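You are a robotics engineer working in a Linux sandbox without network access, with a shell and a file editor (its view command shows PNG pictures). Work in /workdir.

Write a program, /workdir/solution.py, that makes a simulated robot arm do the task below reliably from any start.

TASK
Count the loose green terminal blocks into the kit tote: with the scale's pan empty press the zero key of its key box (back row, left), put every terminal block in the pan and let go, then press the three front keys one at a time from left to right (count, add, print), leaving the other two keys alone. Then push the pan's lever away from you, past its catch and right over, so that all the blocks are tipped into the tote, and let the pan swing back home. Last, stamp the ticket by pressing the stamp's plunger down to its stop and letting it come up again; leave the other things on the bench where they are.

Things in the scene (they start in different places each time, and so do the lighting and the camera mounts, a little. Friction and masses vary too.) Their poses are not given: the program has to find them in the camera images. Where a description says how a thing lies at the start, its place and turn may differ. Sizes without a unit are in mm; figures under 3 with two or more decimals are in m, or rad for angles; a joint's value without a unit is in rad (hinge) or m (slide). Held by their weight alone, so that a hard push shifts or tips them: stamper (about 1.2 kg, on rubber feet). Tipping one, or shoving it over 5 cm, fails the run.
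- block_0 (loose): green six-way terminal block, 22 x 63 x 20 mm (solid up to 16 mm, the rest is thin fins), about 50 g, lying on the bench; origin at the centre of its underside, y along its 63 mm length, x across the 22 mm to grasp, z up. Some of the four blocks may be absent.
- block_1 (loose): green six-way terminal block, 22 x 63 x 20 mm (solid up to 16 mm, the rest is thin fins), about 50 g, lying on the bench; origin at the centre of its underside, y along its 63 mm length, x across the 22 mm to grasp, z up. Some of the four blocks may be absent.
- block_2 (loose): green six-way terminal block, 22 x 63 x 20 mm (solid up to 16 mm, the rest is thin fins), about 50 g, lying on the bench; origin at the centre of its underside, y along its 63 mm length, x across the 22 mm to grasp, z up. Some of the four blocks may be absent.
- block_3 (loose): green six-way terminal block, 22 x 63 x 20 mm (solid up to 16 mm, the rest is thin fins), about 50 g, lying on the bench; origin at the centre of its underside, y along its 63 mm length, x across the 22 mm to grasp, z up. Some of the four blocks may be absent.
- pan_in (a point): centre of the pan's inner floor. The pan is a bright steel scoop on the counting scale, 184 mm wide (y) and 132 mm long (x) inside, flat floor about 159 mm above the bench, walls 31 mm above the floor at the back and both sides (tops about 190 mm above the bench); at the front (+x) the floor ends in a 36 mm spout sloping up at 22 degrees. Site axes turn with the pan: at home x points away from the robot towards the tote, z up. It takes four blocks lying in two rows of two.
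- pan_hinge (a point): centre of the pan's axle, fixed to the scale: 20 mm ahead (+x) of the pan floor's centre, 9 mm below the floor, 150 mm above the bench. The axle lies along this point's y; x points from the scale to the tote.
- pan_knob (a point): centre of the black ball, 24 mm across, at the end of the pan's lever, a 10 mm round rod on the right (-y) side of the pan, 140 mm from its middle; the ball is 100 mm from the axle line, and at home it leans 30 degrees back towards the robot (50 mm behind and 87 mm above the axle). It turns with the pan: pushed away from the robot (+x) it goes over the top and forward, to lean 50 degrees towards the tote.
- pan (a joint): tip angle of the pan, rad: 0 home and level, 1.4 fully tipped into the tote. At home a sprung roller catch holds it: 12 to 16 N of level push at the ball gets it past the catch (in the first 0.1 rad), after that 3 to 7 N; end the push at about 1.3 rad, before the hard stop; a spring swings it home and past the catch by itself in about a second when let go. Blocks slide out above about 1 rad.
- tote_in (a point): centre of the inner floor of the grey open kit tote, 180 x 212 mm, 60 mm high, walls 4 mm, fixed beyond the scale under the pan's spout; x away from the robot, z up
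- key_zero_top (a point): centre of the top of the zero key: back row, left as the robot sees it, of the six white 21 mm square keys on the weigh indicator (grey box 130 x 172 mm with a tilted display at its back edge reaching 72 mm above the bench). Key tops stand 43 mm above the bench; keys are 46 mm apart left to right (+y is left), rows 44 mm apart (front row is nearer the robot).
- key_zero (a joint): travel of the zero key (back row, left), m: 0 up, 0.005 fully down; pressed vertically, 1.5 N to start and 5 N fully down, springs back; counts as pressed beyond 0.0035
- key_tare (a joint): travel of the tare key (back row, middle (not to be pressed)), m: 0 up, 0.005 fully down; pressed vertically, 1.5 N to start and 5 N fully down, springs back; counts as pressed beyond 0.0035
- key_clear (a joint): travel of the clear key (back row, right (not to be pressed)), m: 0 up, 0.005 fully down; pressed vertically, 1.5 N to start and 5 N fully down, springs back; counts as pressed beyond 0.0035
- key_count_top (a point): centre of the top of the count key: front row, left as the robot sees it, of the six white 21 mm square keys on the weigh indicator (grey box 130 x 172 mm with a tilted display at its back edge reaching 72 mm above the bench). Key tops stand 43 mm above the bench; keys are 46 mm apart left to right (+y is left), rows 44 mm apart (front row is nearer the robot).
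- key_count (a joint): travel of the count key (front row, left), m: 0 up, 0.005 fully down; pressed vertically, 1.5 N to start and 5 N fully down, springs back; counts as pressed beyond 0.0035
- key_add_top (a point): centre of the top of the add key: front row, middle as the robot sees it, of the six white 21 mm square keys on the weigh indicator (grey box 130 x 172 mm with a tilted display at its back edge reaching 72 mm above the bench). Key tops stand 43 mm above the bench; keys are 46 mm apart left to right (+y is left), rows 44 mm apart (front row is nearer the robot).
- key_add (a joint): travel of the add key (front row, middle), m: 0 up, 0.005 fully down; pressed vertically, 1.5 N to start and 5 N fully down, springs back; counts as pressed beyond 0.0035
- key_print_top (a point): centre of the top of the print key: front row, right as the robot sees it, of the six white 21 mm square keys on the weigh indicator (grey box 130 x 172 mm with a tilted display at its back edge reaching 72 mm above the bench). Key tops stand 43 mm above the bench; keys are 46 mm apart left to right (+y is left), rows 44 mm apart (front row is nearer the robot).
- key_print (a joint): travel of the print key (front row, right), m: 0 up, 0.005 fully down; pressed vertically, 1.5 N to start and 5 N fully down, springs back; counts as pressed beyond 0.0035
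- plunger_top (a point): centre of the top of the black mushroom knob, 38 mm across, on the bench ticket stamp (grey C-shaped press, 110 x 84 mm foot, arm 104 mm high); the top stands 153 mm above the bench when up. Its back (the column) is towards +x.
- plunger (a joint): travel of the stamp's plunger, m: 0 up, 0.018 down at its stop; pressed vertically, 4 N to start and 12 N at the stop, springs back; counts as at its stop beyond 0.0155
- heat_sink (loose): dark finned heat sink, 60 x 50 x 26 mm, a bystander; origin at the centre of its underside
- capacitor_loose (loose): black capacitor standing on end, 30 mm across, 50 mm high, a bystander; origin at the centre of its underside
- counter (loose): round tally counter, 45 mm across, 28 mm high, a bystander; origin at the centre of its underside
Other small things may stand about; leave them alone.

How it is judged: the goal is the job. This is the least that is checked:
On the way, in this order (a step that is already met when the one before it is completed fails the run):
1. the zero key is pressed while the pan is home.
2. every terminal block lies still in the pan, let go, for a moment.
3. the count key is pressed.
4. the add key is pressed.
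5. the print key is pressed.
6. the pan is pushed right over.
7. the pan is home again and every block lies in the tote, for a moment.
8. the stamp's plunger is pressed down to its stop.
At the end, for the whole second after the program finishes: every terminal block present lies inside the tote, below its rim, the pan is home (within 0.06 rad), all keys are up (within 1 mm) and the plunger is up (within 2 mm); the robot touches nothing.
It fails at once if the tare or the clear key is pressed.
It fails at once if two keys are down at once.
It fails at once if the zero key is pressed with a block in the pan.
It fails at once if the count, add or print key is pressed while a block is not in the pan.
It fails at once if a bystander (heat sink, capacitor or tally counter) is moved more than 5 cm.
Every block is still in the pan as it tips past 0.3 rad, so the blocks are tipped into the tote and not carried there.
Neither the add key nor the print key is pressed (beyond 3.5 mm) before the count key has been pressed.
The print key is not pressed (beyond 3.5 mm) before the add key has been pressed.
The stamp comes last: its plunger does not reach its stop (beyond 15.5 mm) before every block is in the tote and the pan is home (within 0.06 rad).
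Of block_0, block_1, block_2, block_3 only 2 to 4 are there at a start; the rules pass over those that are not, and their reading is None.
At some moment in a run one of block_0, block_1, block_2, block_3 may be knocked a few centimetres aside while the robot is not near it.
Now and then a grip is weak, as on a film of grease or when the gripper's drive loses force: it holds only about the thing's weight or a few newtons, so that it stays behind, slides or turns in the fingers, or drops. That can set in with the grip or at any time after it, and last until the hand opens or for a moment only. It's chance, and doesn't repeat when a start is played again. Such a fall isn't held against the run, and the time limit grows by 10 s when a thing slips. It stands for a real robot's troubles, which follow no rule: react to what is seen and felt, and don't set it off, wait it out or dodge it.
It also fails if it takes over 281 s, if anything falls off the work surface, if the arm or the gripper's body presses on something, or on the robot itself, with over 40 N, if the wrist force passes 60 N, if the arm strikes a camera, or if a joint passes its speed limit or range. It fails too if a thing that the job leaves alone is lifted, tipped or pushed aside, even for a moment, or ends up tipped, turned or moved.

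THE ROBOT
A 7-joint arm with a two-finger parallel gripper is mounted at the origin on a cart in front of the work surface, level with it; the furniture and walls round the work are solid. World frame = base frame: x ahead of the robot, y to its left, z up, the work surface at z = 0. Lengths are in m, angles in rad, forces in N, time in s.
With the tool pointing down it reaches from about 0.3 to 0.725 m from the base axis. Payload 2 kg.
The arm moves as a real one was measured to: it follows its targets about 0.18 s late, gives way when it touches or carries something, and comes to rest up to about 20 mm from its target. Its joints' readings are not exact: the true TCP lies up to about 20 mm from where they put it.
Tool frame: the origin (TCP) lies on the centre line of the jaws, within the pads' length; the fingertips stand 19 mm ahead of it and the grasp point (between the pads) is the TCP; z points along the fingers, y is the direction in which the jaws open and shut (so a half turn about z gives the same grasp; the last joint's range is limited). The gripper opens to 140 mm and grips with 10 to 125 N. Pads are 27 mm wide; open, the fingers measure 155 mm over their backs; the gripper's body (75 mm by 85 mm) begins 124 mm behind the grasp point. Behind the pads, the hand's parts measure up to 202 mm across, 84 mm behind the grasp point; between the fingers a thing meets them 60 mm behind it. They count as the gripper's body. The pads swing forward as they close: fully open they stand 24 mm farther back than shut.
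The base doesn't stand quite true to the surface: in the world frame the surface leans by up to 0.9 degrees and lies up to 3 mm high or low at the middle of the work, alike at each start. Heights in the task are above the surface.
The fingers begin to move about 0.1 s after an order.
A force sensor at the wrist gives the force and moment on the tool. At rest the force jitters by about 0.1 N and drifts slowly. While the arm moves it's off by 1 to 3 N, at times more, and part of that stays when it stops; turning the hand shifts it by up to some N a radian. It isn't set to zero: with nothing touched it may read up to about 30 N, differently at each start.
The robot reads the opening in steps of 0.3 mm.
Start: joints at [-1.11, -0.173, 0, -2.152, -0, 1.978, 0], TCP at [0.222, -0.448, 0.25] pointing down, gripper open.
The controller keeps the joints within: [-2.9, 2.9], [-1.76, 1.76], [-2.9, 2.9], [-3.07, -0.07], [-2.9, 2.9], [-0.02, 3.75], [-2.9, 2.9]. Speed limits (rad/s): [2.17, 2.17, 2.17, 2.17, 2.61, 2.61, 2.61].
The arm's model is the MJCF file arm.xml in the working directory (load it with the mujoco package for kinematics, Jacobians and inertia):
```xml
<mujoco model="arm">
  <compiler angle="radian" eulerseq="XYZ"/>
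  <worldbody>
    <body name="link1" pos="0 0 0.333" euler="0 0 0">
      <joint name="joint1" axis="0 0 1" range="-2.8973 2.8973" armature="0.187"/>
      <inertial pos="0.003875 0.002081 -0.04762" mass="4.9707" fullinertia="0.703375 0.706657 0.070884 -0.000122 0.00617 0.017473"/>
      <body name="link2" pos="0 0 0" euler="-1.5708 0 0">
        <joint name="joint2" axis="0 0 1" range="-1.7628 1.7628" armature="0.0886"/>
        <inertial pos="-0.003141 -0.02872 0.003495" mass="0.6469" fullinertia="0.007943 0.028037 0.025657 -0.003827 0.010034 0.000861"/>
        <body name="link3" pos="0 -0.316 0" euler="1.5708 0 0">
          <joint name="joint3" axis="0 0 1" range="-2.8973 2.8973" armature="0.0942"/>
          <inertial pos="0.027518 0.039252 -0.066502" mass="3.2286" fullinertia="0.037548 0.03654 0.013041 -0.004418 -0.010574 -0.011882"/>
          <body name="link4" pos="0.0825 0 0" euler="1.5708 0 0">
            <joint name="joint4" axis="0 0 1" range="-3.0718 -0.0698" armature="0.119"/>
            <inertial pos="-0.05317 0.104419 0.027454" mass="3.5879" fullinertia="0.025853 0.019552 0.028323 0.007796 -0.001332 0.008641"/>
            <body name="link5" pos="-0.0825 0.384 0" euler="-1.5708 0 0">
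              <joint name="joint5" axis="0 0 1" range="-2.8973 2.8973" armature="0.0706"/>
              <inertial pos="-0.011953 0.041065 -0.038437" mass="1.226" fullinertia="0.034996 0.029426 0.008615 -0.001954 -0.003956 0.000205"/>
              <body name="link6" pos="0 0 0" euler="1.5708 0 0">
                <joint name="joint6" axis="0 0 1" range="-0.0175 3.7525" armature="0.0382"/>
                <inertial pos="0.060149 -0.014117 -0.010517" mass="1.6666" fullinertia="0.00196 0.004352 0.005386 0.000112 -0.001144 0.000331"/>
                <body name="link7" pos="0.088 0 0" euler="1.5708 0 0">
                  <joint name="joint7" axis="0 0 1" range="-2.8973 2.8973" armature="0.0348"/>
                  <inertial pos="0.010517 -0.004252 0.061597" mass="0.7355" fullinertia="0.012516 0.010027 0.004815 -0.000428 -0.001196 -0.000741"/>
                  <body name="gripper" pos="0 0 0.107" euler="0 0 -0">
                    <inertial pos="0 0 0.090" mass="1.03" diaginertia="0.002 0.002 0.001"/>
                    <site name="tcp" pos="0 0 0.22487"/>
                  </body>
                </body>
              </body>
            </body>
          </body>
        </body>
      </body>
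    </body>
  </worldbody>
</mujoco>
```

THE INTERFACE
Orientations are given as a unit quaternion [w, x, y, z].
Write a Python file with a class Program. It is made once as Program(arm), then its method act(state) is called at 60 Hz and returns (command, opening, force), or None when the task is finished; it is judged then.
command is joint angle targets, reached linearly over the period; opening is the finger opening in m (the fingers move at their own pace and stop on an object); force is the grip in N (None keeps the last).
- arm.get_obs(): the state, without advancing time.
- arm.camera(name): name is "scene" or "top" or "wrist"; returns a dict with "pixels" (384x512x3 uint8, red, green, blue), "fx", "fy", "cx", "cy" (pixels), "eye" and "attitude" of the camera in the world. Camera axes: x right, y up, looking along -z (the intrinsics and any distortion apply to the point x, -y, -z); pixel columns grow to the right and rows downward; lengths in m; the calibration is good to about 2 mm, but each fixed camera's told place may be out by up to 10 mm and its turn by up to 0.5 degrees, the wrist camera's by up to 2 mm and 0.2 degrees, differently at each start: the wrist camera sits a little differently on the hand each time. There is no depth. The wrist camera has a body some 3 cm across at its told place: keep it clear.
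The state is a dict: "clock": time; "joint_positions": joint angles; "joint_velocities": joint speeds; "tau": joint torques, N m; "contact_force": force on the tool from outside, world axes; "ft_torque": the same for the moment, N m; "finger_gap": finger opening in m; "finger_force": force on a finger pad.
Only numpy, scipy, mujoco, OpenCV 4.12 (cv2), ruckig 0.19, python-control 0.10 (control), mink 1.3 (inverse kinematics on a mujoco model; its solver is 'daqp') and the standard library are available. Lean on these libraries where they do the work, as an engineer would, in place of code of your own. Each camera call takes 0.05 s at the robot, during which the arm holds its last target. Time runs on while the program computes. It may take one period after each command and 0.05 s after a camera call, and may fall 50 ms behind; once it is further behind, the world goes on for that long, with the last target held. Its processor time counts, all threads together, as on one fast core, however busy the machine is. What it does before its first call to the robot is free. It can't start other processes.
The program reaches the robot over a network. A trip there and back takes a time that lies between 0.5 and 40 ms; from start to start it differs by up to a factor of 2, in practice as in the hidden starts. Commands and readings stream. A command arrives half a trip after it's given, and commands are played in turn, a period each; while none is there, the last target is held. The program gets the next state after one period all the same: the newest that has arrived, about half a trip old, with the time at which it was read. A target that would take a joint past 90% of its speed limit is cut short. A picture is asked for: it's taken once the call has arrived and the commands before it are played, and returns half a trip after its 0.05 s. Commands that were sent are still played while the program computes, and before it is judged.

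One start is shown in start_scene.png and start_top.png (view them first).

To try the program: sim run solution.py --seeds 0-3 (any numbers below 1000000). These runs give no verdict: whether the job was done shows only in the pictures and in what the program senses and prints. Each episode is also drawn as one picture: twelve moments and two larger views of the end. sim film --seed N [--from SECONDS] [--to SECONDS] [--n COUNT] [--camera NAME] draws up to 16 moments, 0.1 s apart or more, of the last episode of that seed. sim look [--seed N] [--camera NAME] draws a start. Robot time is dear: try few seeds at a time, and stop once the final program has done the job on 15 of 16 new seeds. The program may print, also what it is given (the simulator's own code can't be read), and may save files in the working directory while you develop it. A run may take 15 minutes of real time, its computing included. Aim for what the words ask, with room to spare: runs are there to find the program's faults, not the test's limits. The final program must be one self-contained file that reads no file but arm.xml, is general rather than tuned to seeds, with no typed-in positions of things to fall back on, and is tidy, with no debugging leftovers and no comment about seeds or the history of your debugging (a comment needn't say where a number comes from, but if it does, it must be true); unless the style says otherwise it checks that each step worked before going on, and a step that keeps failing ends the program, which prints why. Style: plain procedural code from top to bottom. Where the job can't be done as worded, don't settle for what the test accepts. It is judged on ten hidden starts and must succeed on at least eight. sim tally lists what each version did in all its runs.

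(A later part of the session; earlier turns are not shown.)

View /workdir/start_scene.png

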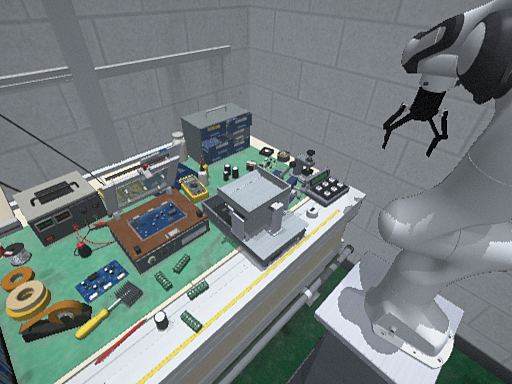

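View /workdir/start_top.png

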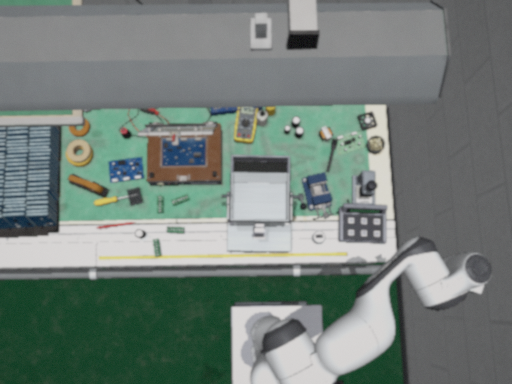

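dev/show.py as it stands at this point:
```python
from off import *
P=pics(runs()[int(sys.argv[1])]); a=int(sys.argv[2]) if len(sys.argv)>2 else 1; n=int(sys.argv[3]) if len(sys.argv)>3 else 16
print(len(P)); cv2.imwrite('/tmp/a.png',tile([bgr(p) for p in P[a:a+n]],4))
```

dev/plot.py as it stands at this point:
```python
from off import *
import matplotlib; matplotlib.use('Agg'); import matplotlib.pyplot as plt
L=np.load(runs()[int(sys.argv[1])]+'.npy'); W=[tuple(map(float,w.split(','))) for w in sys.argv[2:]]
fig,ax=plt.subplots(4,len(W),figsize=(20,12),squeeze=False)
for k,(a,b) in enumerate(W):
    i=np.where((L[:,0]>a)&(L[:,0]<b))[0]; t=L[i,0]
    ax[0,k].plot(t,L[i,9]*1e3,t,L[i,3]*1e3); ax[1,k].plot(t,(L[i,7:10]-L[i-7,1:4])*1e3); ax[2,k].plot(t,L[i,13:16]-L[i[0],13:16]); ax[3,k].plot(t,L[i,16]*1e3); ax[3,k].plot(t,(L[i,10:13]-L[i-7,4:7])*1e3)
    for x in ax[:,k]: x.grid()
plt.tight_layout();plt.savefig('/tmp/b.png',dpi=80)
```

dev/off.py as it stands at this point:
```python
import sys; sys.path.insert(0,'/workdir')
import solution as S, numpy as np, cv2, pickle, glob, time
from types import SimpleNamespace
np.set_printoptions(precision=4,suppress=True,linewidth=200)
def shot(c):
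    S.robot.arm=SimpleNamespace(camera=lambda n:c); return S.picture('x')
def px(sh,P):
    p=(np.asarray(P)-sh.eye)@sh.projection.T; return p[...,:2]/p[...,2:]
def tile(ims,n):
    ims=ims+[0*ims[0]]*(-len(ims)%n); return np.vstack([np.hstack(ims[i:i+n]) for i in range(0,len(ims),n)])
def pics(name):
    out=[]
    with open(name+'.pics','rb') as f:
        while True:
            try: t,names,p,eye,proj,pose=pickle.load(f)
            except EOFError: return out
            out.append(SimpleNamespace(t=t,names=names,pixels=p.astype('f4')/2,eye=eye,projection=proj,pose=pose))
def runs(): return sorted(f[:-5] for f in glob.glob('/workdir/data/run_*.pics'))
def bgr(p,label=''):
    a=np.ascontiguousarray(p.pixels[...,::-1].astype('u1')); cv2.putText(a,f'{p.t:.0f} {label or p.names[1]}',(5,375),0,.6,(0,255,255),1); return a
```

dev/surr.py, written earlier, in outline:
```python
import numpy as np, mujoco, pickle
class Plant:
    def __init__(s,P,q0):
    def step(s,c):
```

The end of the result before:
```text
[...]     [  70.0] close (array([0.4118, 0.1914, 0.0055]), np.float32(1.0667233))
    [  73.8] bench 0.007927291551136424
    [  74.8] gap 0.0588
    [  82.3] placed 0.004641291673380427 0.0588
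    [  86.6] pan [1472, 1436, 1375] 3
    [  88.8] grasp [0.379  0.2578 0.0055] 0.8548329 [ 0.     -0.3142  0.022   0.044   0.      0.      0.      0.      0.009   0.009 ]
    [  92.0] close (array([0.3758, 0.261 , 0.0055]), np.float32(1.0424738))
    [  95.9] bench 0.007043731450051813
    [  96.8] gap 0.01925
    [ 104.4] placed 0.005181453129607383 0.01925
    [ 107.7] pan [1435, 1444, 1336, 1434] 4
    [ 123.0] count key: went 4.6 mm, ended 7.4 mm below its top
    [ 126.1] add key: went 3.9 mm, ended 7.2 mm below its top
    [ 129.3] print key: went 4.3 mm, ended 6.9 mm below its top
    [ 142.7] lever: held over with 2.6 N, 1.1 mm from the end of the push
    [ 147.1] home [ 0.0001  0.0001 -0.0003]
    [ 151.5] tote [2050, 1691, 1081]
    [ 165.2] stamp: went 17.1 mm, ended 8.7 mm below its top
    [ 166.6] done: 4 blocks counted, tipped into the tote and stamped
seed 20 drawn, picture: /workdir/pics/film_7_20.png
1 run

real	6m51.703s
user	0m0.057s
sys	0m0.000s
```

```bash
cd /workdir && python dev/show.py -1 9 20; python dev/plot.py -1 71,77 78,85 134,145 160,166.5; sim film --seed 20 --from 137.5 --to 145 --n 16
```

View /tmp/a.png

View /tmp/b.png

```text
27
picture: /workdir/pics/part_1_20.png
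```

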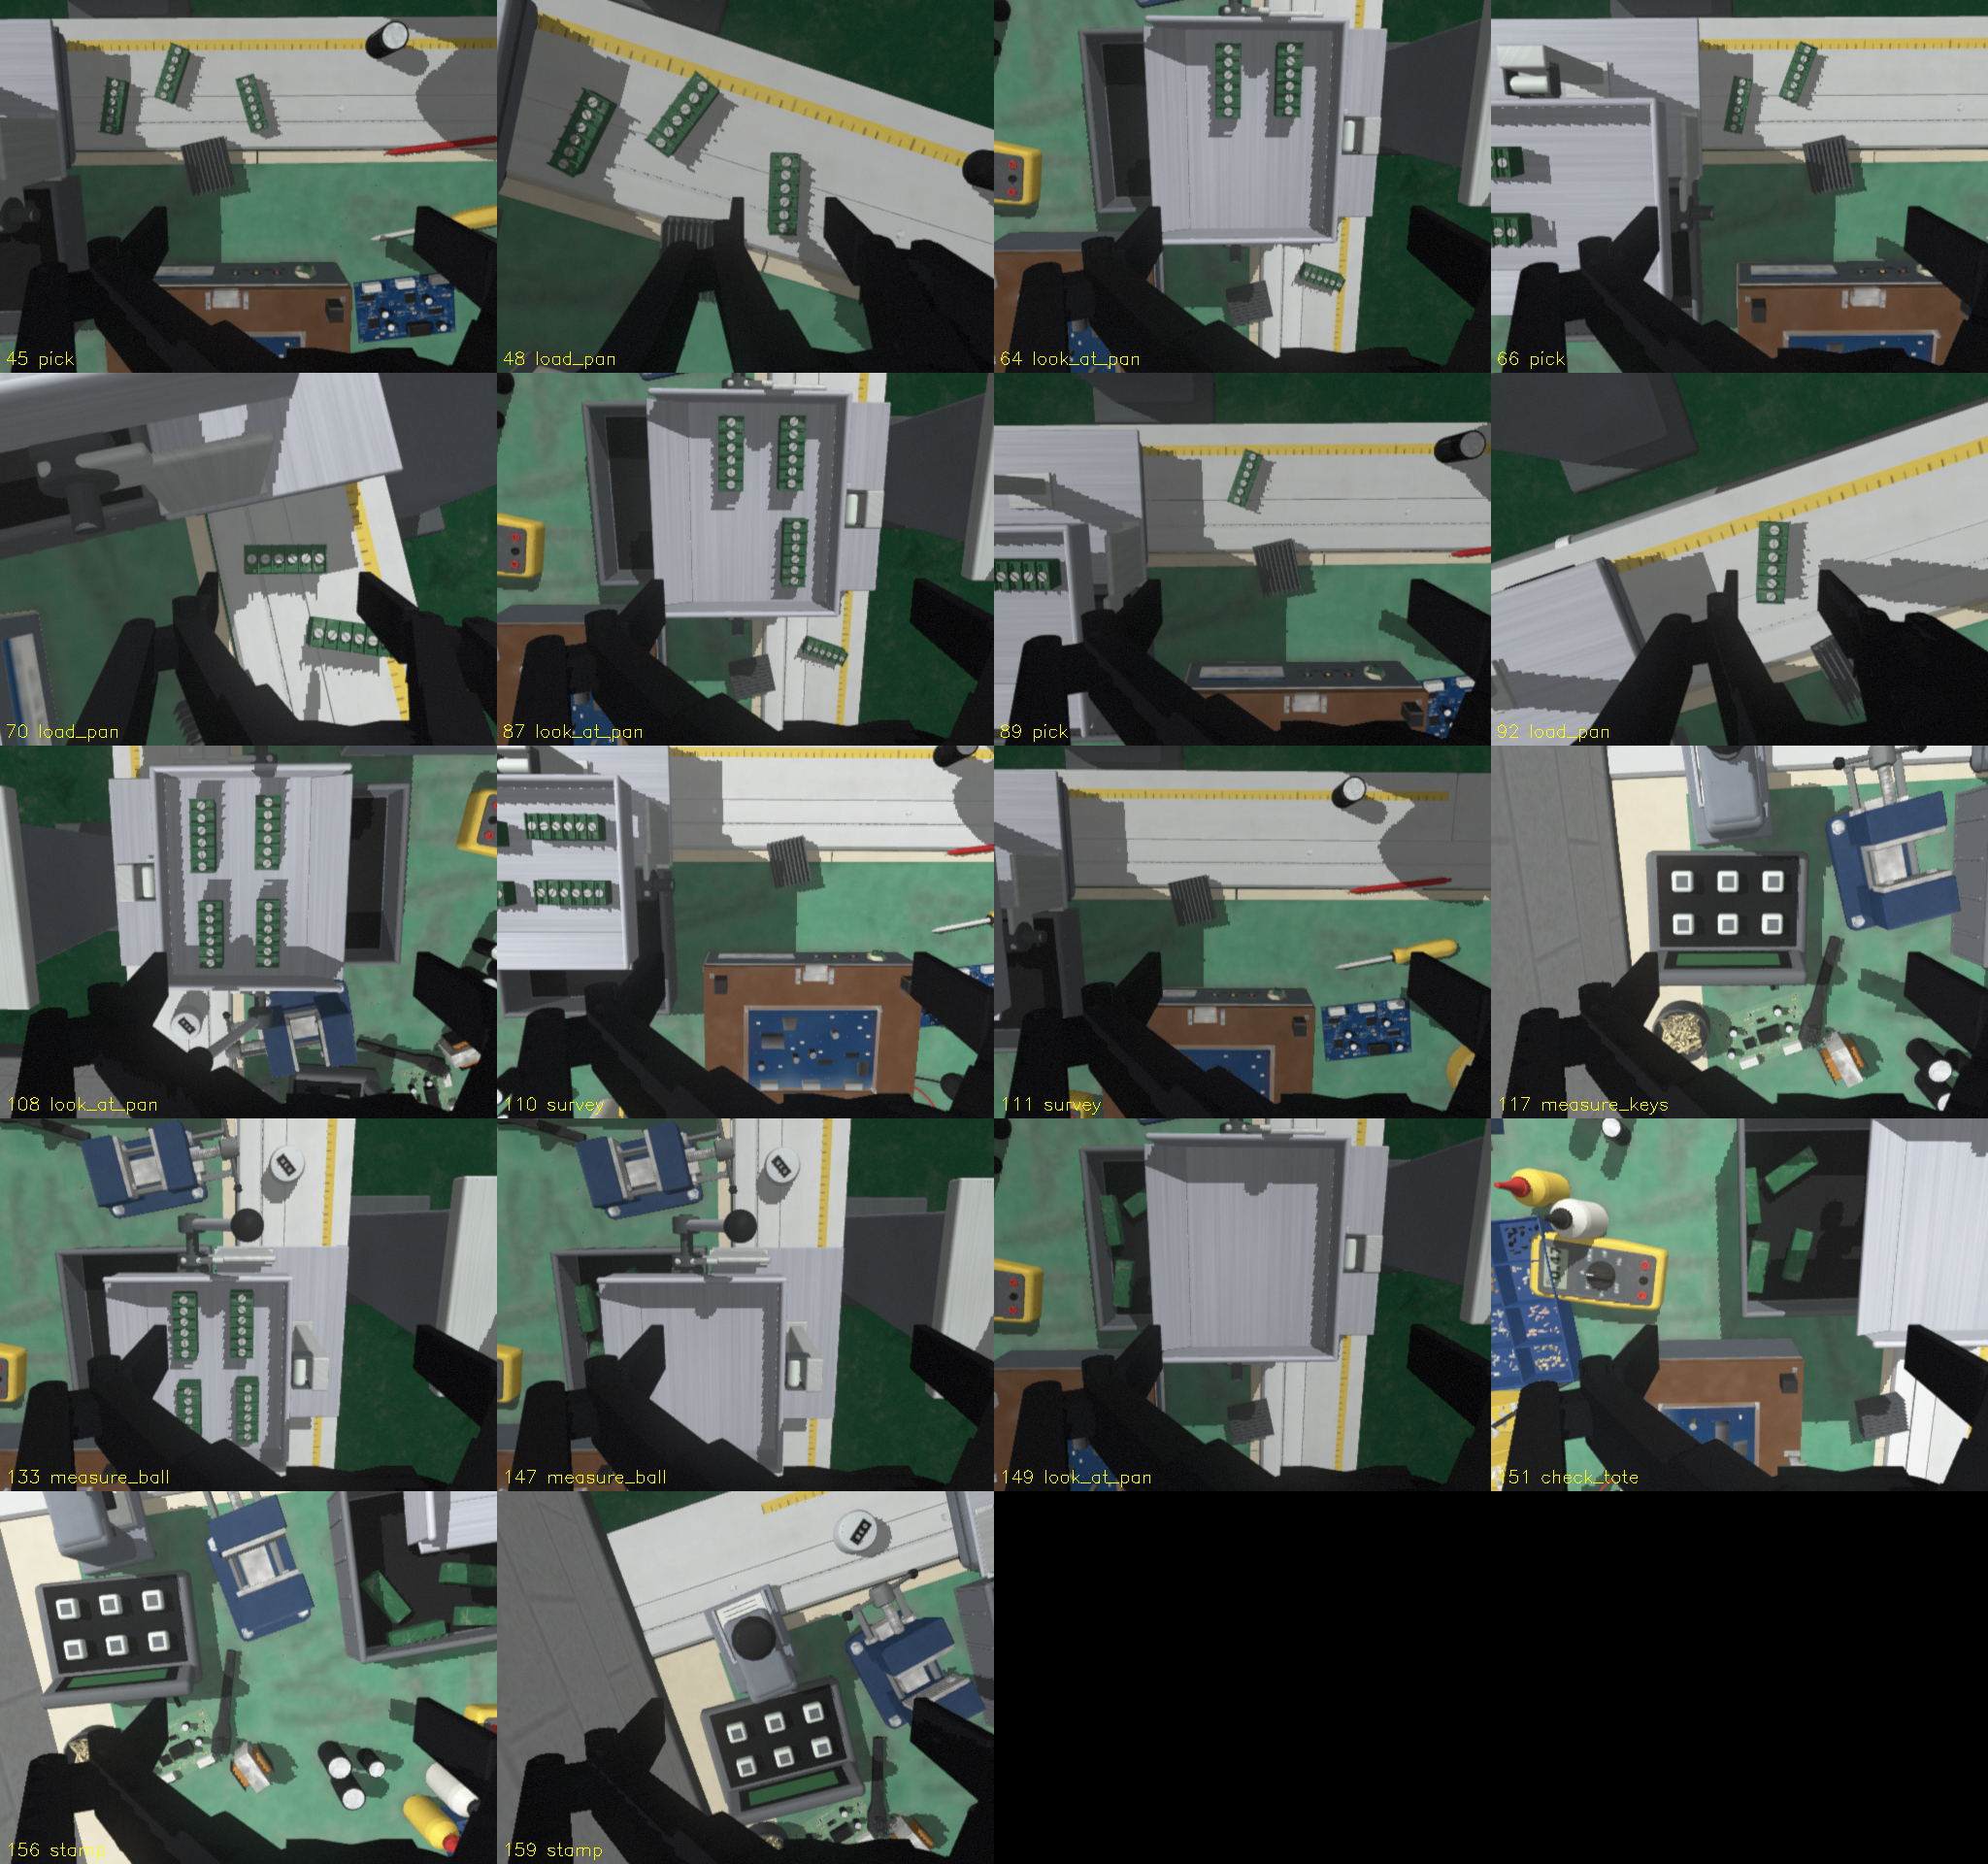

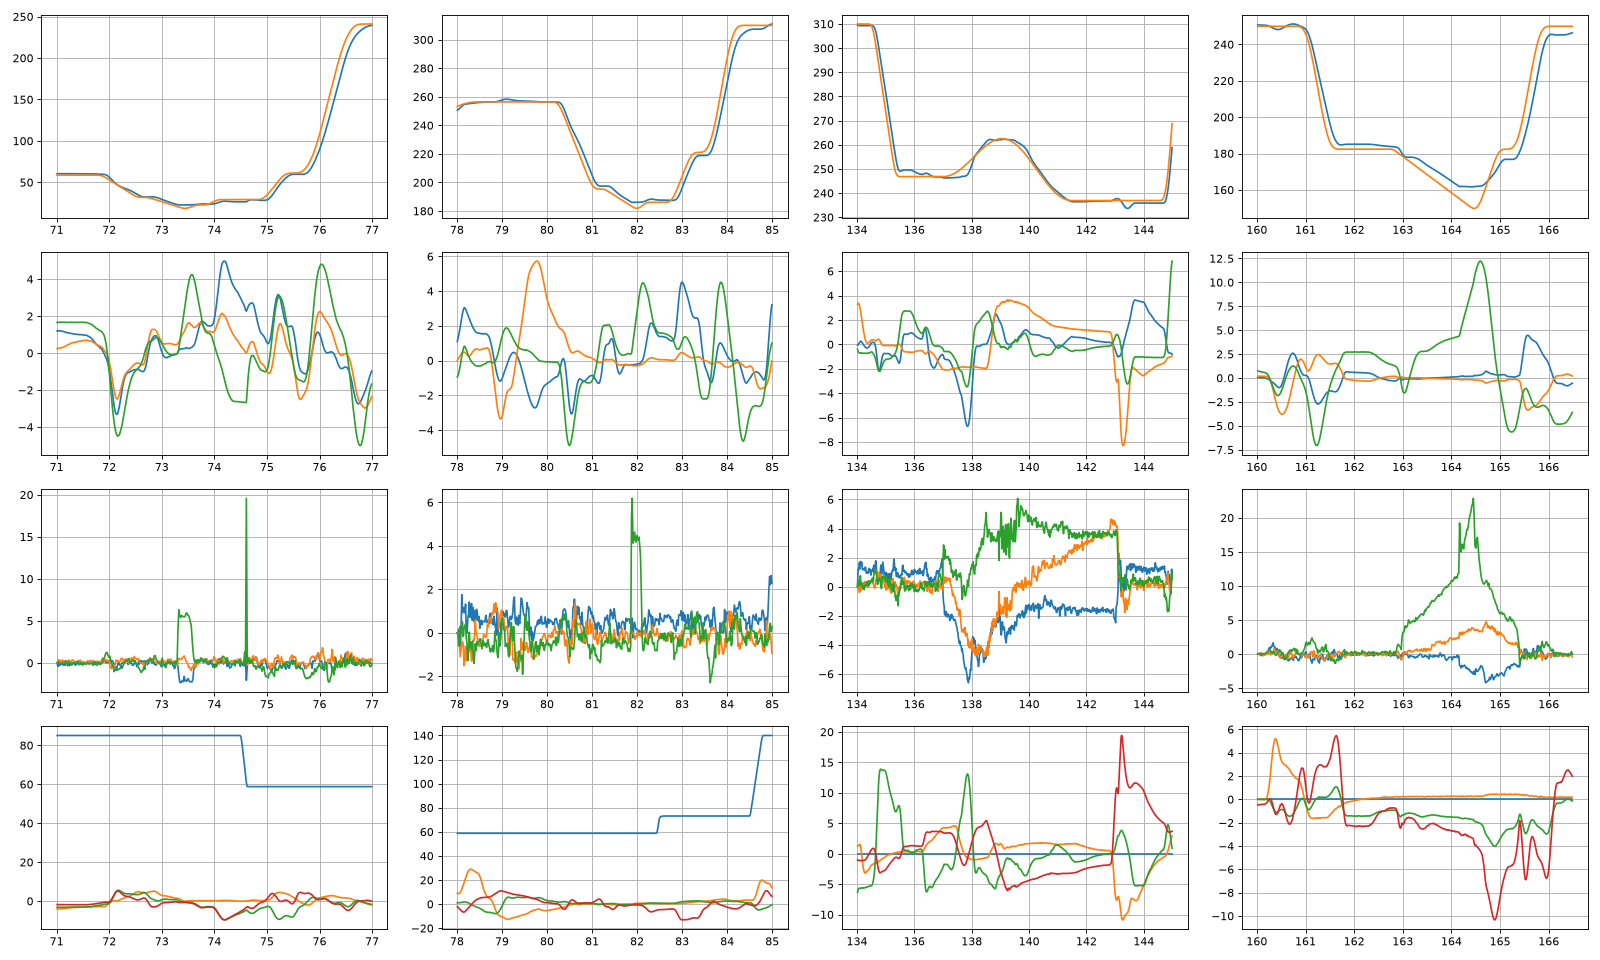

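```bash
cd /workdir && cat > dev/tune3.py <<'E'
from off import *
from surr import Plant
from scipy.optimize import minimize
np.set_printoptions(precision=2)
P=np.load('data/P.npy'); S.connect(None)
ref=[];tag=[]
def script():
    S.start_from_rest()
    for x,y,z,yaw in ((.42,.3,.025,.3),(.53,.38,.025,1.3),(.48,0,.18,1.57),(.58,-.32,.06,0)):
        p=lambda dz:S.pose([x,y,z+dz],yaw)
        for g,t in ((S.rise(.31),0),(S.glide(S.pose([x,y,.31],yaw),.25),0),(S.glide(p(.04),.25),0),(S.wait(.6),0),(S.wait(.1),2),(S.glide(p(.012),.04),1),(S.glide(p(0),.02),1),(S.glide(p(.005),.08),1),(S.wait(.5),1),(S.wait(.1),2),(S.glide(p(.04),.08),1)):
            for c in g: ref.append(S.robot.trail[-1]);tag.append(t);yield
q0=np.array([0.5,-0.173,0,-2.152,0,1.978,0]);S.robot.state=dict(joint_positions=q0,joint_velocities=q0*0)
for _ in script(): pass
ref=np.array(ref);tag=np.array(tag)
def fk(q): S.robot.state['joint_positions']=q; S.robot.data.qpos[:]=q;S.mujoco.mj_kinematics(S.robot.model,S.robot.data);return S.robot.data.site_xpos[0].copy()
X=np.array([fk(q) for q in ref])
def run(FR,mode,w,ki=3,extra=0,lead=.11):
    p=Plant(P,ref[0]);I=np.zeros(7);s=np.zeros(7);E=[];buf=[ref[0]]*int(round((p.dl+extra)*240));last=ref[0];D=7
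    for i,r in enumerate(ref):
        q=p.d.qpos.copy();rd=ref[max(i-D,0)];e=rd-q;v=(r-ref[max(i-1,0)])*60;a=(r-2*ref[max(i-1,0)]+ref[max(i-2,0)])*3600
        I=np.clip(I+ki/60*e,-.06,.06); s=np.clip(s+v/60/w,-1,1) if mode else np.tanh(v/w)
        c=r+lead*v+.015*a+FR*1e-3*s+.7*e+I+.06*((rd-ref[max(i-D-1,0)])*60-p.d.qvel)
        for k in range(4): buf.append(last+(c-last)*(k+1)/4);p.step(buf.pop(0))
        last=c;E.append(p.d.site_xpos[0]-X[max(i-D,0)])
    E=np.array(E)*1e3;l=np.linalg.norm(E[:,:2],axis=1)
    return np.array([l[tag==1].max(),np.sqrt(np.mean(l[tag==1]**2)),np.linalg.norm(E[tag==2],axis=1).mean(),abs(E[tag==1,2]).max(),np.linalg.norm(E,axis=1).max()])
F0=np.array([3,9,6,10,6,10,11.])
print('now',run(F0,0,.025))
for w in (.0003,.001,.002): print('play',w,run(F0,1,w),run(F0*1.2,1,w))
for mode,w in ((0,.015),(1,.0007)):
    f=lambda x:(lambda r:r[0]*.3+r[1]+r[2]*.5+.1*r[3])(run(np.array([x[0],x[1],6,x[2],6,x[3],11]),mode,w))
    x0=np.array([3,9,10,10.]);r=minimize(f,x0,method='Nelder-Mead',options=dict(maxfev=60,initial_simplex=np.r_[[x0],x0+np.eye(4)*3]));x=r.x
    F=np.array([x[0],x[1],6,x[2],6,x[3],11]);print(mode,x,run(F,mode,w),run(F,mode,w,extra=.03))
E
time python dev/tune3.py
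```

```text
now [3.58 1.32 1.83 6.52 9.3 ]
play 0.0003 [ 6.55  2.16  2.35  9.36 11.25] [ 8.29  2.54  2.59 12.12 14.46]
play 0.001 [ 5.86  1.79  2.35  9.44 11.11] [ 7.36  2.07  2.64 12.09 14.16]
play 0.002 [5.16 1.65 2.18 7.02 8.47] [ 6.26  1.89  2.5   9.07 10.61]
0 [18.15  5.34  1.51  5.52] [ 1.86  0.82  1.41  3.2  12.49] [ 2.38  1.02  1.74  4.78 12.69]
1 [ 6.01  2.36  7.18 15.05] [1.62 0.53 0.7  5.15 9.95] [ 1.87  0.63  1.81  6.13 10.91]

real	0m47.066s
user	0m46.926s
sys	0m0.197s
```

```bash
cd /workdir && cat > dev/refit.py <<'E'
from off import *
from surr import Plant, replay
from scipy.optimize import least_squares
from multiprocessing import Pool
np.set_printoptions(precision=3)
L=np.load(runs()[-1]+'.npy')[:-1];t=L[:,0];q=L[:,17:24];v=np.gradient(q,t,axis=0);S.connect(None)
S.robot.state=dict(joint_positions=q[0],joint_velocities=v[0]);S.start_from_rest();C=[]
for i in range(len(L)):
    S.robot.state=dict(joint_positions=q[i],joint_velocities=v[i]);S.robot.pose=L[i,1:7];c=next(S.tick())[0];C.append(c-S.robot.trim+L[i,24:31])
C=np.array(C)
segs=[(0.4,13.5),(21,30),(32,38.5),(43,51),(53,60),(66,73),(75,81.5),(89,95.3),(97,104)]
idx=[np.where((t>a)&(t<b))[0] for a,b in segs]
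def rp(P,i):
    p=Plant(P,q[i[0]]);p.f=C[max(i[0]-3,0)].copy();T=np.arange(t[i[0]],t[i[-1]],1/240);c=np.array([np.interp(T-p.dl,t,C[:,j]) for j in range(7)]).T;Q=[]
    for cc in c: Q.append(p.d.qpos.copy());p.step(cc)
    Q=np.array(Q);return (np.array([np.interp(t[i],T,Q[:,j]) for j in range(7)]).T-q[i])[30:]
P0=np.load('data/P.npy')
def f(P): return np.r_[np.concatenate([rp(P,i) for i in idx]).ravel()*1e3,(P-P0)*10]
if __name__=='__main__':
  with Pool(4) as pool:
    H=[0.03]*20+[0.003]*2
    def jac(P):
        r=pool.map(f,[P]+[P+h*np.eye(22)[i] for i,h in enumerate(H)]);return np.array([(a-r[0])/h for a,h in zip(r[1:],H)]).T
    print(np.std(f(P0)[:-22].reshape(-1,7),axis=0))
    r=least_squares(f,P0,jac=jac,max_nfev=15,bounds=(np.r_[[0]*7,[-3]*7,[0.05]*6,0.005,0],5))
    print(r.x,np.std(r.fun[:-22].reshape(-1,7),axis=0));np.save('data/P2.npy',r.x)
E
time python dev/refit.py && sed -i 's#data/P.npy#data/P2.npy#' dev/tune3.py && python dev/tune3.py
```

```text
[6.211 3.462 3.316 5.404 4.762 2.367 2.659]
[ 1.252  1.255  1.598  0.83   1.62   1.397  0.548  0.049  1.868 -0.288 -1.058 -0.    -0.232  0.065  1.631  1.481  0.999  1.795  0.854  1.666  0.029  0.083] [2.66  2.878 1.382 3.317 1.433 2.441 1.641]
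now [5.25 1.43 1.94 6.75 9.15]
play 0.0003 [ 8.56  2.57  2.45  8.64 12.03] [10.32  2.85  2.74 11.42 15.06]
play 0.001 [ 7.61  2.14  2.37  8.35 11.3 ] [ 8.99  2.4   2.7  10.98 14.14]
play 0.002 [7.11 1.95 2.09 5.93 8.27] [ 8.25  2.2   2.38  7.98 10.2 ]
0 [ 0.92 11.42  1.31 16.41] [ 2.43  0.78  1.47  5.89 11.49] [ 2.87  0.92  1.52  4.32 13.68]
1 [ 4.85  6.59  3.78 17.36] [1.16 0.43 0.68 4.54 9.69] [ 1.24  0.56  1.37  4.97 11.37]

real	0m55.499s
user	2m50.734s
sys	0m0.786s
```

```bash
cd /workdir && cat > dev/tune4.py <<'E'
src=open('dev/tune3.py').read().split("F0=np.array")[0]
exec(src)
for name in ('P','P2'):
    P=np.load(f'data/{name}.npy')
    for F in ([5,5,6,5,6,16,11],[5,6,6,4,6,15,11],[5,4,5,5,5,16,10]):
        print(name,F,run(np.array(F,float),1,.0007),run(np.array(F,float),1,.0007,extra=.03))
E
python dev/tune4.py; sed -n '/^def dark_things/,$p' solution.py
```

```bash
cd /workdir && sim tally
```

```text
P [5, 5, 6, 5, 6, 16, 11] [ 2.01  0.6   0.82  4.51 10.47] [ 2.33  0.69  2.13  6.03 12.31]
P [5, 6, 6, 4, 6, 15, 11] [ 2.06  0.69  0.85  3.9  10.97] [ 2.44  0.77  2.08  5.97 13.28]
P [5, 4, 5, 5, 5, 16, 10] [ 1.99  0.58  0.72  5.02 10.01] [ 2.34  0.68  2.02  6.09 11.75]
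P2 [5, 5, 6, 5, 6, 16, 11] [1.34 0.46 0.76 4.82 7.82] [1.52 0.59 1.34 5.28 9.52]
P2 [5, 6, 6, 4, 6, 15, 11] [1.63 0.52 0.81 4.27 8.5 ] [ 1.84  0.64  1.39  4.74 10.08]
P2 [5, 4, 5, 5, 5, 16, 10] [1.22 0.44 0.81 5.28 7.82] [1.15 0.57 1.29 5.74 9.07]
def dark_things(shot, block):
    """Points round the block that are too dark for the bench in shadow, and not the green mat."""
    view = flatten(shot, block.origin + 0.01 * UP, (0.075, 0.075), 0.001)
    green, _ = colours(shot, view)
    white = np.percentile(shot.pixels.max(axis=2), 95)
    mask = (view.pixels.max(axis=2) < 0.38 * white) & (cv2.blur(green, (3, 3)) < 0.2)
    mask = cv2.morphologyEx(mask.astype(np.uint8), cv2.MORPH_CLOSE, np.ones((5, 5)))
    mask = cv2.morphologyEx(mask, cv2.MORPH_OPEN, np.ones((13, 13)))
    points = point_of(view, np.argwhere(mask))
    return points[np.any(abs(to_local(block, points)[:, :2]) > BLOCK[:2] / 2, axis=1)]


# ---------------------------------------------------------------- clearance

def hand_points(opening):
    """Points on the outline of the hand and its camera, in the tool frame."""
    tip, side = tip_length(opening), opening / 2
    profile = np.array([(0.0135, side + PAD, tip), (0.0135, side + PAD, tip - 0.062),
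                        (0.019, side + 0.032, tip - 0.075), (0.020, max(0.060, side + 0.03), -0.122),
                        (0.038, max(0.064, side + 0.02), -0.124), (0.043, 0.064, -0.170), (0.045, 0.045, -0.225)])
    edge = np.concatenate([np.linspace(a, b, 5) for a, b in zip(profile, profile[1:])])
    sides = [edge * (x, y, 1) for x in (-1, 0, 1) for y in (-1, 1)] + [edge[20:] * (x, 0, 1) for x in (-1, 1)]
    pads = [(x, y * side, tip) for x in (-0.0135, 0, 0.0135) for y in (-1, 1)]
    camera = CAMERA + 0.025 * np.array(list(itertools.product((-1, 1), repeat=3)))
    return np.concatenate(sides + [pads, camera])


def box_clearance(points, thing, boxes):
    """The least distance of the points from boxes that stand on the thing's frame; negative inside."""
    x, y, z = to_local(thing, points).T[:, :, None]
    x0, x1, y0, y1, height = np.transpose(boxes)
    out = np.array([np.maximum(x0 - x, x - x1), np.maximum(y0 - y, y - y1), z - height])
    return (np.linalg.norm(np.maximum(out, 0), axis=0) + np.minimum(out.max(axis=0), 0)).min()


def footprint(block):
    x, y = np.meshgrid(np.linspace(-0.5, 0.5, 22), np.linspace(-0.5, 0.5, 8))
    return to_world(block, np.c_[x.ravel(), y.ravel(), 0 * x.ravel()] * BLOCK)


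def grasp_pose(block, grasp):
    """The pose with the fingertips down on what the block lies on."""
    yaw = half_turns(block.yaw + grasp.quarter * np.pi / 2 - grasp.heading) + grasp.heading
    axes = attitude(yaw, grasp.roll, grasp.pitch)
    tips = block.origin + attitude(yaw) @ [grasp.shift, grasp.offset, 0]
    lift = abs(axes[2, :2]) @ [0.0135, grasp.opening / 2 + PAD]
    return pose(tips - axes[:, 2] * (tip_length(grasp.opening) + lift), yaw, grasp.roll, grasp.pitch)


def plan_grasp(block, scale, clutter):
    """The plainest grasp that keeps the hand clear of the scale and the fingers clear of the clutter."""
    tree = cKDTree(np.reshape(clutter, (-1, 3))[:, :2])
    options = []
    for quarter, flip, slack, offset, shift, roll, pitch in itertools.product(
            (0, 1), (0, 1), (0.011, 0.007), (0, -0.004, 0.004), (0, -0.008, 0.008, -0.016, 0.016),
            (0, -0.12, 0.12, -0.24, 0.24), (0, -0.14, 0.14, -0.28, 0.28, -0.42, 0.42)):
        if quarter and (roll or abs(shift) > 0.01):
            continue
        cost = (0.002 * quarter + 0.0003 * flip + 0.06 * abs(shift) + 0.05 * abs(offset)
                + 0.006 * abs(roll) + 0.004 * abs(pitch))
        options.append((min(slack - abs(offset), 0.009) - cost, cost, quarter, flip, slack, offset, shift, roll, pitch))
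    best = SimpleNamespace(merit=-np.inf)
    for bound, cost, quarter, flip, slack, offset, shift, roll, pitch in sorted(options, reverse=True):
        if bound <= best.merit:
            break
        heading = half_turns(block.yaw + quarter * np.pi / 2 - 0.5) + 0.5
        heading -= flip * np.pi * np.sign(heading)
        if not -1.9 < heading < 2.6:
            continue
        width = BLOCK[1 - quarter]
        grasp = SimpleNamespace(quarter=quarter, heading=heading, width=width, opening=width + 2 * slack,
                                offset=offset, shift=shift, roll=roll, pitch=pitch)
        target = grasp_pose(block, grasp)
        axes = attitude(*target[3:])
        lean = -axes[:2, 2]
        if lean[1] < 0.5 * np.linalg.norm(lean) - 1e-6:
            continue
        points = target[:3] + hand_points(grasp.opening) @ axes.T
        low = points[points[:, 2] < block.origin[2] + 0.055]
        grasp.clearance = min(bound + cost, tree.query(low[:, :2])[0].min(), box_clearance(points, scale, SCALE_BOXES))
        grasp.merit = grasp.clearance - cost
        if grasp.merit > best.merit:
            best = grasp
    return best


def plan_place(scale, grasp, filled):
    """The pose that lays the held block along the axle, where it and the fingers have room."""
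    yaw = scale.yaw + (0.0 if grasp.quarter else np.copysign(np.pi / 2, grasp.heading))
    held = SimpleNamespace(**{**vars(grasp), "heading": yaw, "offset": 0, "roll": 0, "opening": grasp.width + 0.01})
    tree = cKDTree(np.concatenate(filled + [np.empty((0, 3))])[:, :2])
    others = itertools.product(np.arange(-0.044, 0.051, 0.006), np.arange(-0.054, 0.055, 0.006))
    best, best_room = None, 0.0
    for x, y in itertools.chain(SLOTS, others):
        block = frame(to_world(scale, [x, y, PAN_Z]), scale.yaw + np.pi / 2)
        target = grasp_pose(block, held)
        points = np.r_[target[:3] + hand_points(held.opening) @ attitude(*target[3:]).T, footprint(block)]
        low = points[points[:, 2] < block.origin[2] + 0.03]
        room = min(tree.query(low[:, :2])[0].min(), box_clearance(points, scale, PAN_BOXES))
        if room > 0.006 and (x, y) in SLOTS:
            return target
        if room > best_room:
            best, best_room = target, room
    if best_room < 0.002:
        raise Failure("the pan has no room for the next block")
    return best


# ---------------------------------------------------------------- steps

def backed_off(target, distance):
    """The pose drawn back along the fingers."""
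    return np.r_[target[:3] - distance * attitude(*target[3:])[:, 2], target[3:]]


def measure_ball(guess, yaw):
    for attempt in range(TRIES):
        shot = yield from look_at(guess + [0.02 * attempt, 0, 0], yaw + np.pi / 2, TRAVEL_Z)
        ball = find_black_disc(shot, guess, BALL_RADIUS)
        if ball is not None:
            return ball
    raise Failure("the lever's ball is not to be seen at its home")


def look_at_pan(scale, side=1.0):
    point = to_world(scale, [0.015 + 0.005 * side, -0.025 * side, 0])
    return (yield from look_at(point, scale.yaw + side * np.pi / 2, TRAVEL_Z))


def pan_contents(shot, scale):
    """The green patches in the pan, and how many blocks they amount to."""
    blobs = green_blobs(shot, scale, [0.017, 0, PAN_Z + 0.012], (0.085, 0.094))
    return blobs, sum(max(1, round(len(blob) / 1550)) for blob in blobs)


def measure_scale(guess):
    ball = yield from measure_ball(to_world(guess, BALL), guess.yaw)
    shot = yield from look_at_pan(scale_from(ball, guess.yaw))
    scale = scale_from(ball, find_scale_yaw(shot, ball))
    if pan_contents(shot, scale)[1]:
        raise Failure("the pan is not empty, so the scale cannot be zeroed")
    return scale


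def measure_keys(guess):
    for attempt in range(TRIES):
        point = to_world(guess, [-0.03, 0.03 * attempt, 0])
        keys = find_keys((yield from look_at(point, guess.yaw, LOOK_Z - 0.03, via=TRAVEL_Z)), guess)
        if keys is not None:
            return keys
    raise Failure("the wrist camera does not show the six keys")


def press(top, yaw, stroke, start_force, full_force):
    """Press a button with shut fingers and let it up. Returns how far it went and where it ended."""
    above = pose(top + (TIP + 0.012) * UP, yaw)
    yield from travel(pose(at_height(top, robot.pose[2]), yaw))
    yield from travel(above)
    yield from settle()
    before, trim, trace = force(12), robot.trim, []

    def bottomed():
        trace.append((measured_pose()[2] - TIP, force()[2] - before[2]))
        return np.linalg.norm(force() - before) > full_force

    stopped = yield from glide(pose(top + (TIP - stroke - 0.02) * UP, yaw), CREEP, bottomed)
    robot.trim = trim
    yield from glide(above, SLOW)
    heights, forces = np.transpose(trace)
    free = heights[forces < start_force]
    return (free[-1] - heights[-1], top[2] - heights[-1]) if stopped else (0.0, np.inf)


def press_keys(guess, names):
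    keys = yield from measure_keys(guess)
    yield from set_fingers(0.0)
    for name in names:
        for attempt in range(TRIES):
            travelled, depth = yield from press(to_world(keys, [*KEYS[name], 0]), keys.yaw, KEY_TRAVEL, 1.5, 9.0)
            print(f"{name} key: went {travelled * 1000:.1f} mm, ended {depth * 1000:.1f} mm below its top")
            if travelled > 0.002 and abs(depth - KEY_TRAVEL) < 0.008:
                break
            keys = yield from measure_keys(keys)
            yield from set_fingers(0.0)
        else:
            raise Failure(f"the {name} key does not go down")
    return keys


def survey(scale, bench_z, expected=0):
    """The blocks on the bench to the left of the scale; searches harder if fewer than expected."""
    middle = np.array([np.mean(BENCH_X), scale.origin[1] + 0.32, bench_z])
    shots, blocks = [], []
    for x, y in ((0.47, 0.20), (0.42, 0.33)):
        shots.append((yield from look_at(np.array([x, scale.origin[1] + y, bench_z]), 0.0, TRAVEL_Z)))
    for overturned in (False, True):
        if overturned and len(blocks) >= expected:
            break
        found = [b for shot in shots for b in find_blocks(shot, middle, (np.ptp(BENCH_X) / 2, 0.21), overturned)]
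        for block in sorted(found, key=lambda b: -b.score):
            new = all(np.any(abs(to_local(other, block.origin)[:2]) > (0.04, 0.017)) for other in blocks)
            if new and not (overturned and len(blocks) >= expected):
                blocks.append(block)
    return blocks


def nearest(blocks, point):
    return min(blocks, key=lambda block: np.linalg.norm(block.origin - point), default=None)


def holding(grasp):
    return -0.011 < robot.state["finger_gap"] - grasp.width < 0.005


def pick(guess, scale):
    """Grasp the block near the guess and lift it. Returns the grasp, or None if that did not work."""
    shot = yield from look_at(guess.origin, 0.0, LOOK_Z)
    blocks = find_blocks(shot, guess.origin, (0.09, 0.09), guess.overturned)
    block = nearest(blocks, guess.origin)
    if block is None:
        print("the block is no longer there")
        return None
    clutter = [footprint(other) for other in blocks if other is not block] + [dark_things(shot, block)]
    grasp = plan_grasp(block, scale, np.concatenate(clutter))
    print("grasp", block.origin, block.score, np.array(list(vars(grasp).values())))
    if grasp.clearance < 0.002:
        print("the block has no room round it for the fingers")
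        return None

    target = grasp_pose(block, grasp)
    high = backed_off(target, LOOK_Z - target[2])
    robot.opening = max(grasp.opening, 0.05)
    yield from travel(high)
    yield from travel(backed_off(target, 0.07))
    yield from settle()
    yaws = block.yaw + np.radians(np.arange(-9, 10, 1.5))
    blocks = find_blocks(picture("wrist"), block.origin, (0.016, 0.016), block.overturned, 0.0008, yaws)
    block = nearest(blocks, block.origin)
    print("close", block and (block.origin, block.score))
    if block is None:
        print("the block has moved")
        yield from glide(high, FAST)
        return None

    target = grasp_pose(block, grasp)
    robot.opening = grasp.opening
    yield from travel(backed_off(target, 0.04), SLOW)
    yield from settle()
    touch = yield from move(backed_off(target, 0.012), 0.04, 5.0)
    if touch is None:
        touch = yield from move(backed_off(target, -0.02), CREEP, 5.0)
    if touch is None or touch[2] - target[2] > 0.01:
        print("the fingers did not come down on the bench beside the block")
        yield from glide(high, FAST)
        return None
    grasp.bench_z = block.origin[2] + touch[2] - target[2]
    print("bench", grasp.bench_z)
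    swing = tip_length(grasp.width) - tip_length(grasp.opening)
    yield from glide(backed_off(touch, 0.003 + swing), SLOW)
    yield from wait(0.2)
    yield from set_fingers(0.0)
    print("gap", robot.state["finger_gap"])
    if not holding(grasp):
        yield from set_fingers(grasp.opening)
    yield from glide(backed_off(touch, 0.04), SLOW)
    yield from glide(high, FAST)
    if holding(grasp) and robot.opening == 0.0:
        return grasp
    print("the block did not come up with the hand")
    return None


def place(scale, grasp, filled):
    """Carry the held block over the pan's left wall and set it down."""
    target = plan_place(scale, grasp, filled)
    over = np.r_[target[:2], target[2] + 0.075, target[3:]]
    gate = np.r_[to_world(scale, [to_local(scale, over[:3])[0], 0.2, 0])[:2], over[2:]]
    for waypoint in (gate, over):
        yield from travel(waypoint)
        if not holding(grasp):
            print("the block slipped out on the way")
            return
    yield from settle(0.003)
    touch = yield from move(target + np.r_[0.014 * UP, 0, 0, 0], SLOW, 6.0)
    if touch is None:
        touch = yield from move(target - np.r_[0.02 * UP, 0, 0, 0], CREEP, 4.0)
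    if touch is None:
        raise Failure("the pan's floor is not where it was seen")
    print("placed", touch[2] - target[2], robot.state["finger_gap"])
    yield from set_fingers(grasp.width + 0.01)
    yield from glide(touch + np.r_[0.035 * UP, 0, 0, 0], SLOW)


def load_pan(scale):
    """Put every block in the pan. Returns how many there are."""
    bench_z = scale.origin[2]
    waiting = yield from survey(scale, bench_z)
    total, filled, inside, setbacks = len(waiting), [], 0, 0
    print(f"{total} blocks on the bench", [round(float(b.score), 2) for b in waiting])
    while waiting or inside < max(total, 1):
        if setbacks > 2 * TRIES:
            raise Failure(f"only {inside} of {total} blocks could be put in the pan")
        before = inside
        grasp = (yield from pick(waiting.pop(0), scale)) if waiting else None
        if grasp is not None:
            bench_z = grasp.bench_z
            yield from place(scale, grasp, filled)
            shot = yield from look_at_pan(scale, np.copysign(1.0, grasp.heading))
            filled, inside = pan_contents(shot, scale)
            print("pan", [len(b) for b in filled], inside)
        if inside <= before:
            setbacks += 1
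        if inside <= before or not waiting:
            waiting = yield from survey(scale, bench_z, total - inside)
            waiting = waiting[setbacks % max(len(waiting), 1):] + waiting[:setbacks % max(len(waiting), 1)]
            total = max(total, inside + len(waiting))
    return total


def lever_pose(scale, angle, gap=0.0, aside=0.0):
    """The pose with the back of the shut fingers on the ball when the pan is tipped by the angle."""
    ball = HINGE + LEVER * np.array([np.sin(LEVER_HOME + angle), 0, np.cos(LEVER_HOME + angle)])
    lean = 0.22 * angle         # keeps the fingertips off the rod
    ahead, along = np.array([np.cos(lean), 0, -np.sin(lean)]), np.array([np.sin(lean), 0, np.cos(lean)])
    tcp = ball - (BALL_RADIUS + PAD + gap) * ahead + (TIP - 0.015) * along - [0, aside, 0]
    return pose(to_world(scale, tcp), scale.yaw + np.pi / 2, lean)


def push_lever(scale):
    """Push the lever over and slip off it sideways. Returns whether it was felt all the way."""
    start = lever_pose(scale, 0.0, gap=0.014)
    robot.opening = 0.0
    yield from travel(np.r_[start[:2], TRAVEL_Z, start[3:]])
    yield from set_fingers(0.0)
    yield from travel(start, SLOW)
    yield from settle()
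    before = force(12)
    yield from move(lever_pose(scale, 0.0), CREEP, 30.0)
    for share in np.linspace(0, 1, round(4.5 / DT)):
        if np.linalg.norm(force() - before) > 30.0:
            break
        robot.pose = lever_pose(scale, TIPPED * (1 - np.cos(np.pi * share)) / 2)
        yield from tick()
    robot.plan.current_position = robot.pose
    yield from wait(1.2)
    push = (before - force(12)) @ turn(scale.yaw)[:, 0]
    short = np.linalg.norm(measured_pose()[:3] - lever_pose(scale, TIPPED)[:3])
    print(f"lever: held over with {push:.1f} N, {short * 1000:.1f} mm from the end of the push")
    yield from glide(robot.pose + np.r_[turn(scale.yaw) @ [0, -0.055, 0], 0, 0, 0], 0.12)
    yield from wait(1.0)
    return push > 1.0 and short < 0.006


def tip_pan(scale):
    for _ in range(TRIES):
        scale = scale_from((yield from measure_ball(to_world(scale, BALL), scale.yaw)), scale.yaw)
        pushed = yield from push_lever(scale)
        ball = yield from measure_ball(to_world(scale, BALL), scale.yaw)
        print("home", to_local(scale, ball) - BALL)
        if abs(to_local(scale, ball)[0] - BALL[0]) > 0.005:
            raise Failure("the pan did not swing back home")
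        left = pan_contents((yield from look_at_pan(scale)), scale)[1]
        if pushed and not left:
            return
    raise Failure("the pan does not tip its blocks out")


def check_tote(scale, total):
    shot = yield from look_at(to_world(scale, [0.2, 0, 0]), scale.yaw + np.pi / 2, LOOK_Z + 0.02, via=TRAVEL_Z)
    print("tote", [len(b) for b in green_blobs(shot, scale, [0.11, 0, 0.02], (0.07, 0.1))])


def stamp(guesses):
    for guess in guesses:
        yaw = np.arctan2(guess[1], guess[0]) / 2
        for _ in range(TRIES):
            shot = yield from look_at(guess - [0.03, 0, 0], yaw, LOOK_Z, via=TRAVEL_Z)
            knob = find_black_disc(shot, at_height(guess, KNOB_Z - KNOB_DOME), KNOB_RADIUS)
            if knob is None:
                break
            yield from set_fingers(0.0)
            travelled, depth = yield from press(knob + KNOB_DOME * UP, yaw, KNOB_TRAVEL, 3.0, 19.0)
            print(f"stamp: went {travelled * 1000:.1f} mm, ended {depth * 1000:.1f} mm below its top")
            if travelled > 0.016:
                return
        else:
            raise Failure("the stamp's plunger does not go down to its stop")
    raise Failure("the stamp's knob is not to be seen")


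def job():
    start_from_rest()
    scale, keys, knobs = find_layout(picture("top"))
    scale = yield from measure_scale(scale)
    print(scale.origin, scale.yaw, keys.origin, keys.yaw)
    keys = yield from press_keys(keys, ["zero"])
    total = yield from load_pan(scale)
    yield from press_keys(keys, ["count", "add", "print"])
    yield from tip_pan(scale)
    yield from check_tote(scale, total)
    yield from stamp(knobs)
    yield from rise(LOOK_Z)
    yield from wait(0.5)
    print(f"done: {total} blocks counted, tipped into the tote and stamped")


class Program:
    def __init__(self, arm):
        connect(arm)
        self.commands = job()

    def act(self, state):
        robot.state = state
        robot.forces.append(np.array(state["contact_force"]))
        try:
            return next(self.commands, None)
        except Failure as failure:
            print(f"stopped: {failure}")
            return None
```

```text
version 1, dev/probe0.py: 2 runs, on seeds 0-1; peak wrist force 0 N, highest fall 0 mm, largest shift of a thing to be left alone 0 mm
version 2, dev/probe1.py: 1 runs, on seeds 20; peak wrist force 66 N, highest fall 0 mm, largest shift of a thing to be left alone 0 mm
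version 3, dev/probe1.py: 2 runs, on seeds 9,20; peak wrist force 1 N, highest fall 0 mm, largest shift of a thing to be left alone 0 mm
version 4, dev/rec.py: 1 runs, on seeds 0; peak wrist force 12 N, highest fall 0 mm, largest shift of a thing to be left alone 0 mm
version 5, dev/rec.py: 1 runs, on seeds 20; peak wrist force 22 N, highest fall 86 mm, largest shift of a thing to be left alone 0 mm
The program as it stands hasn't run.
```

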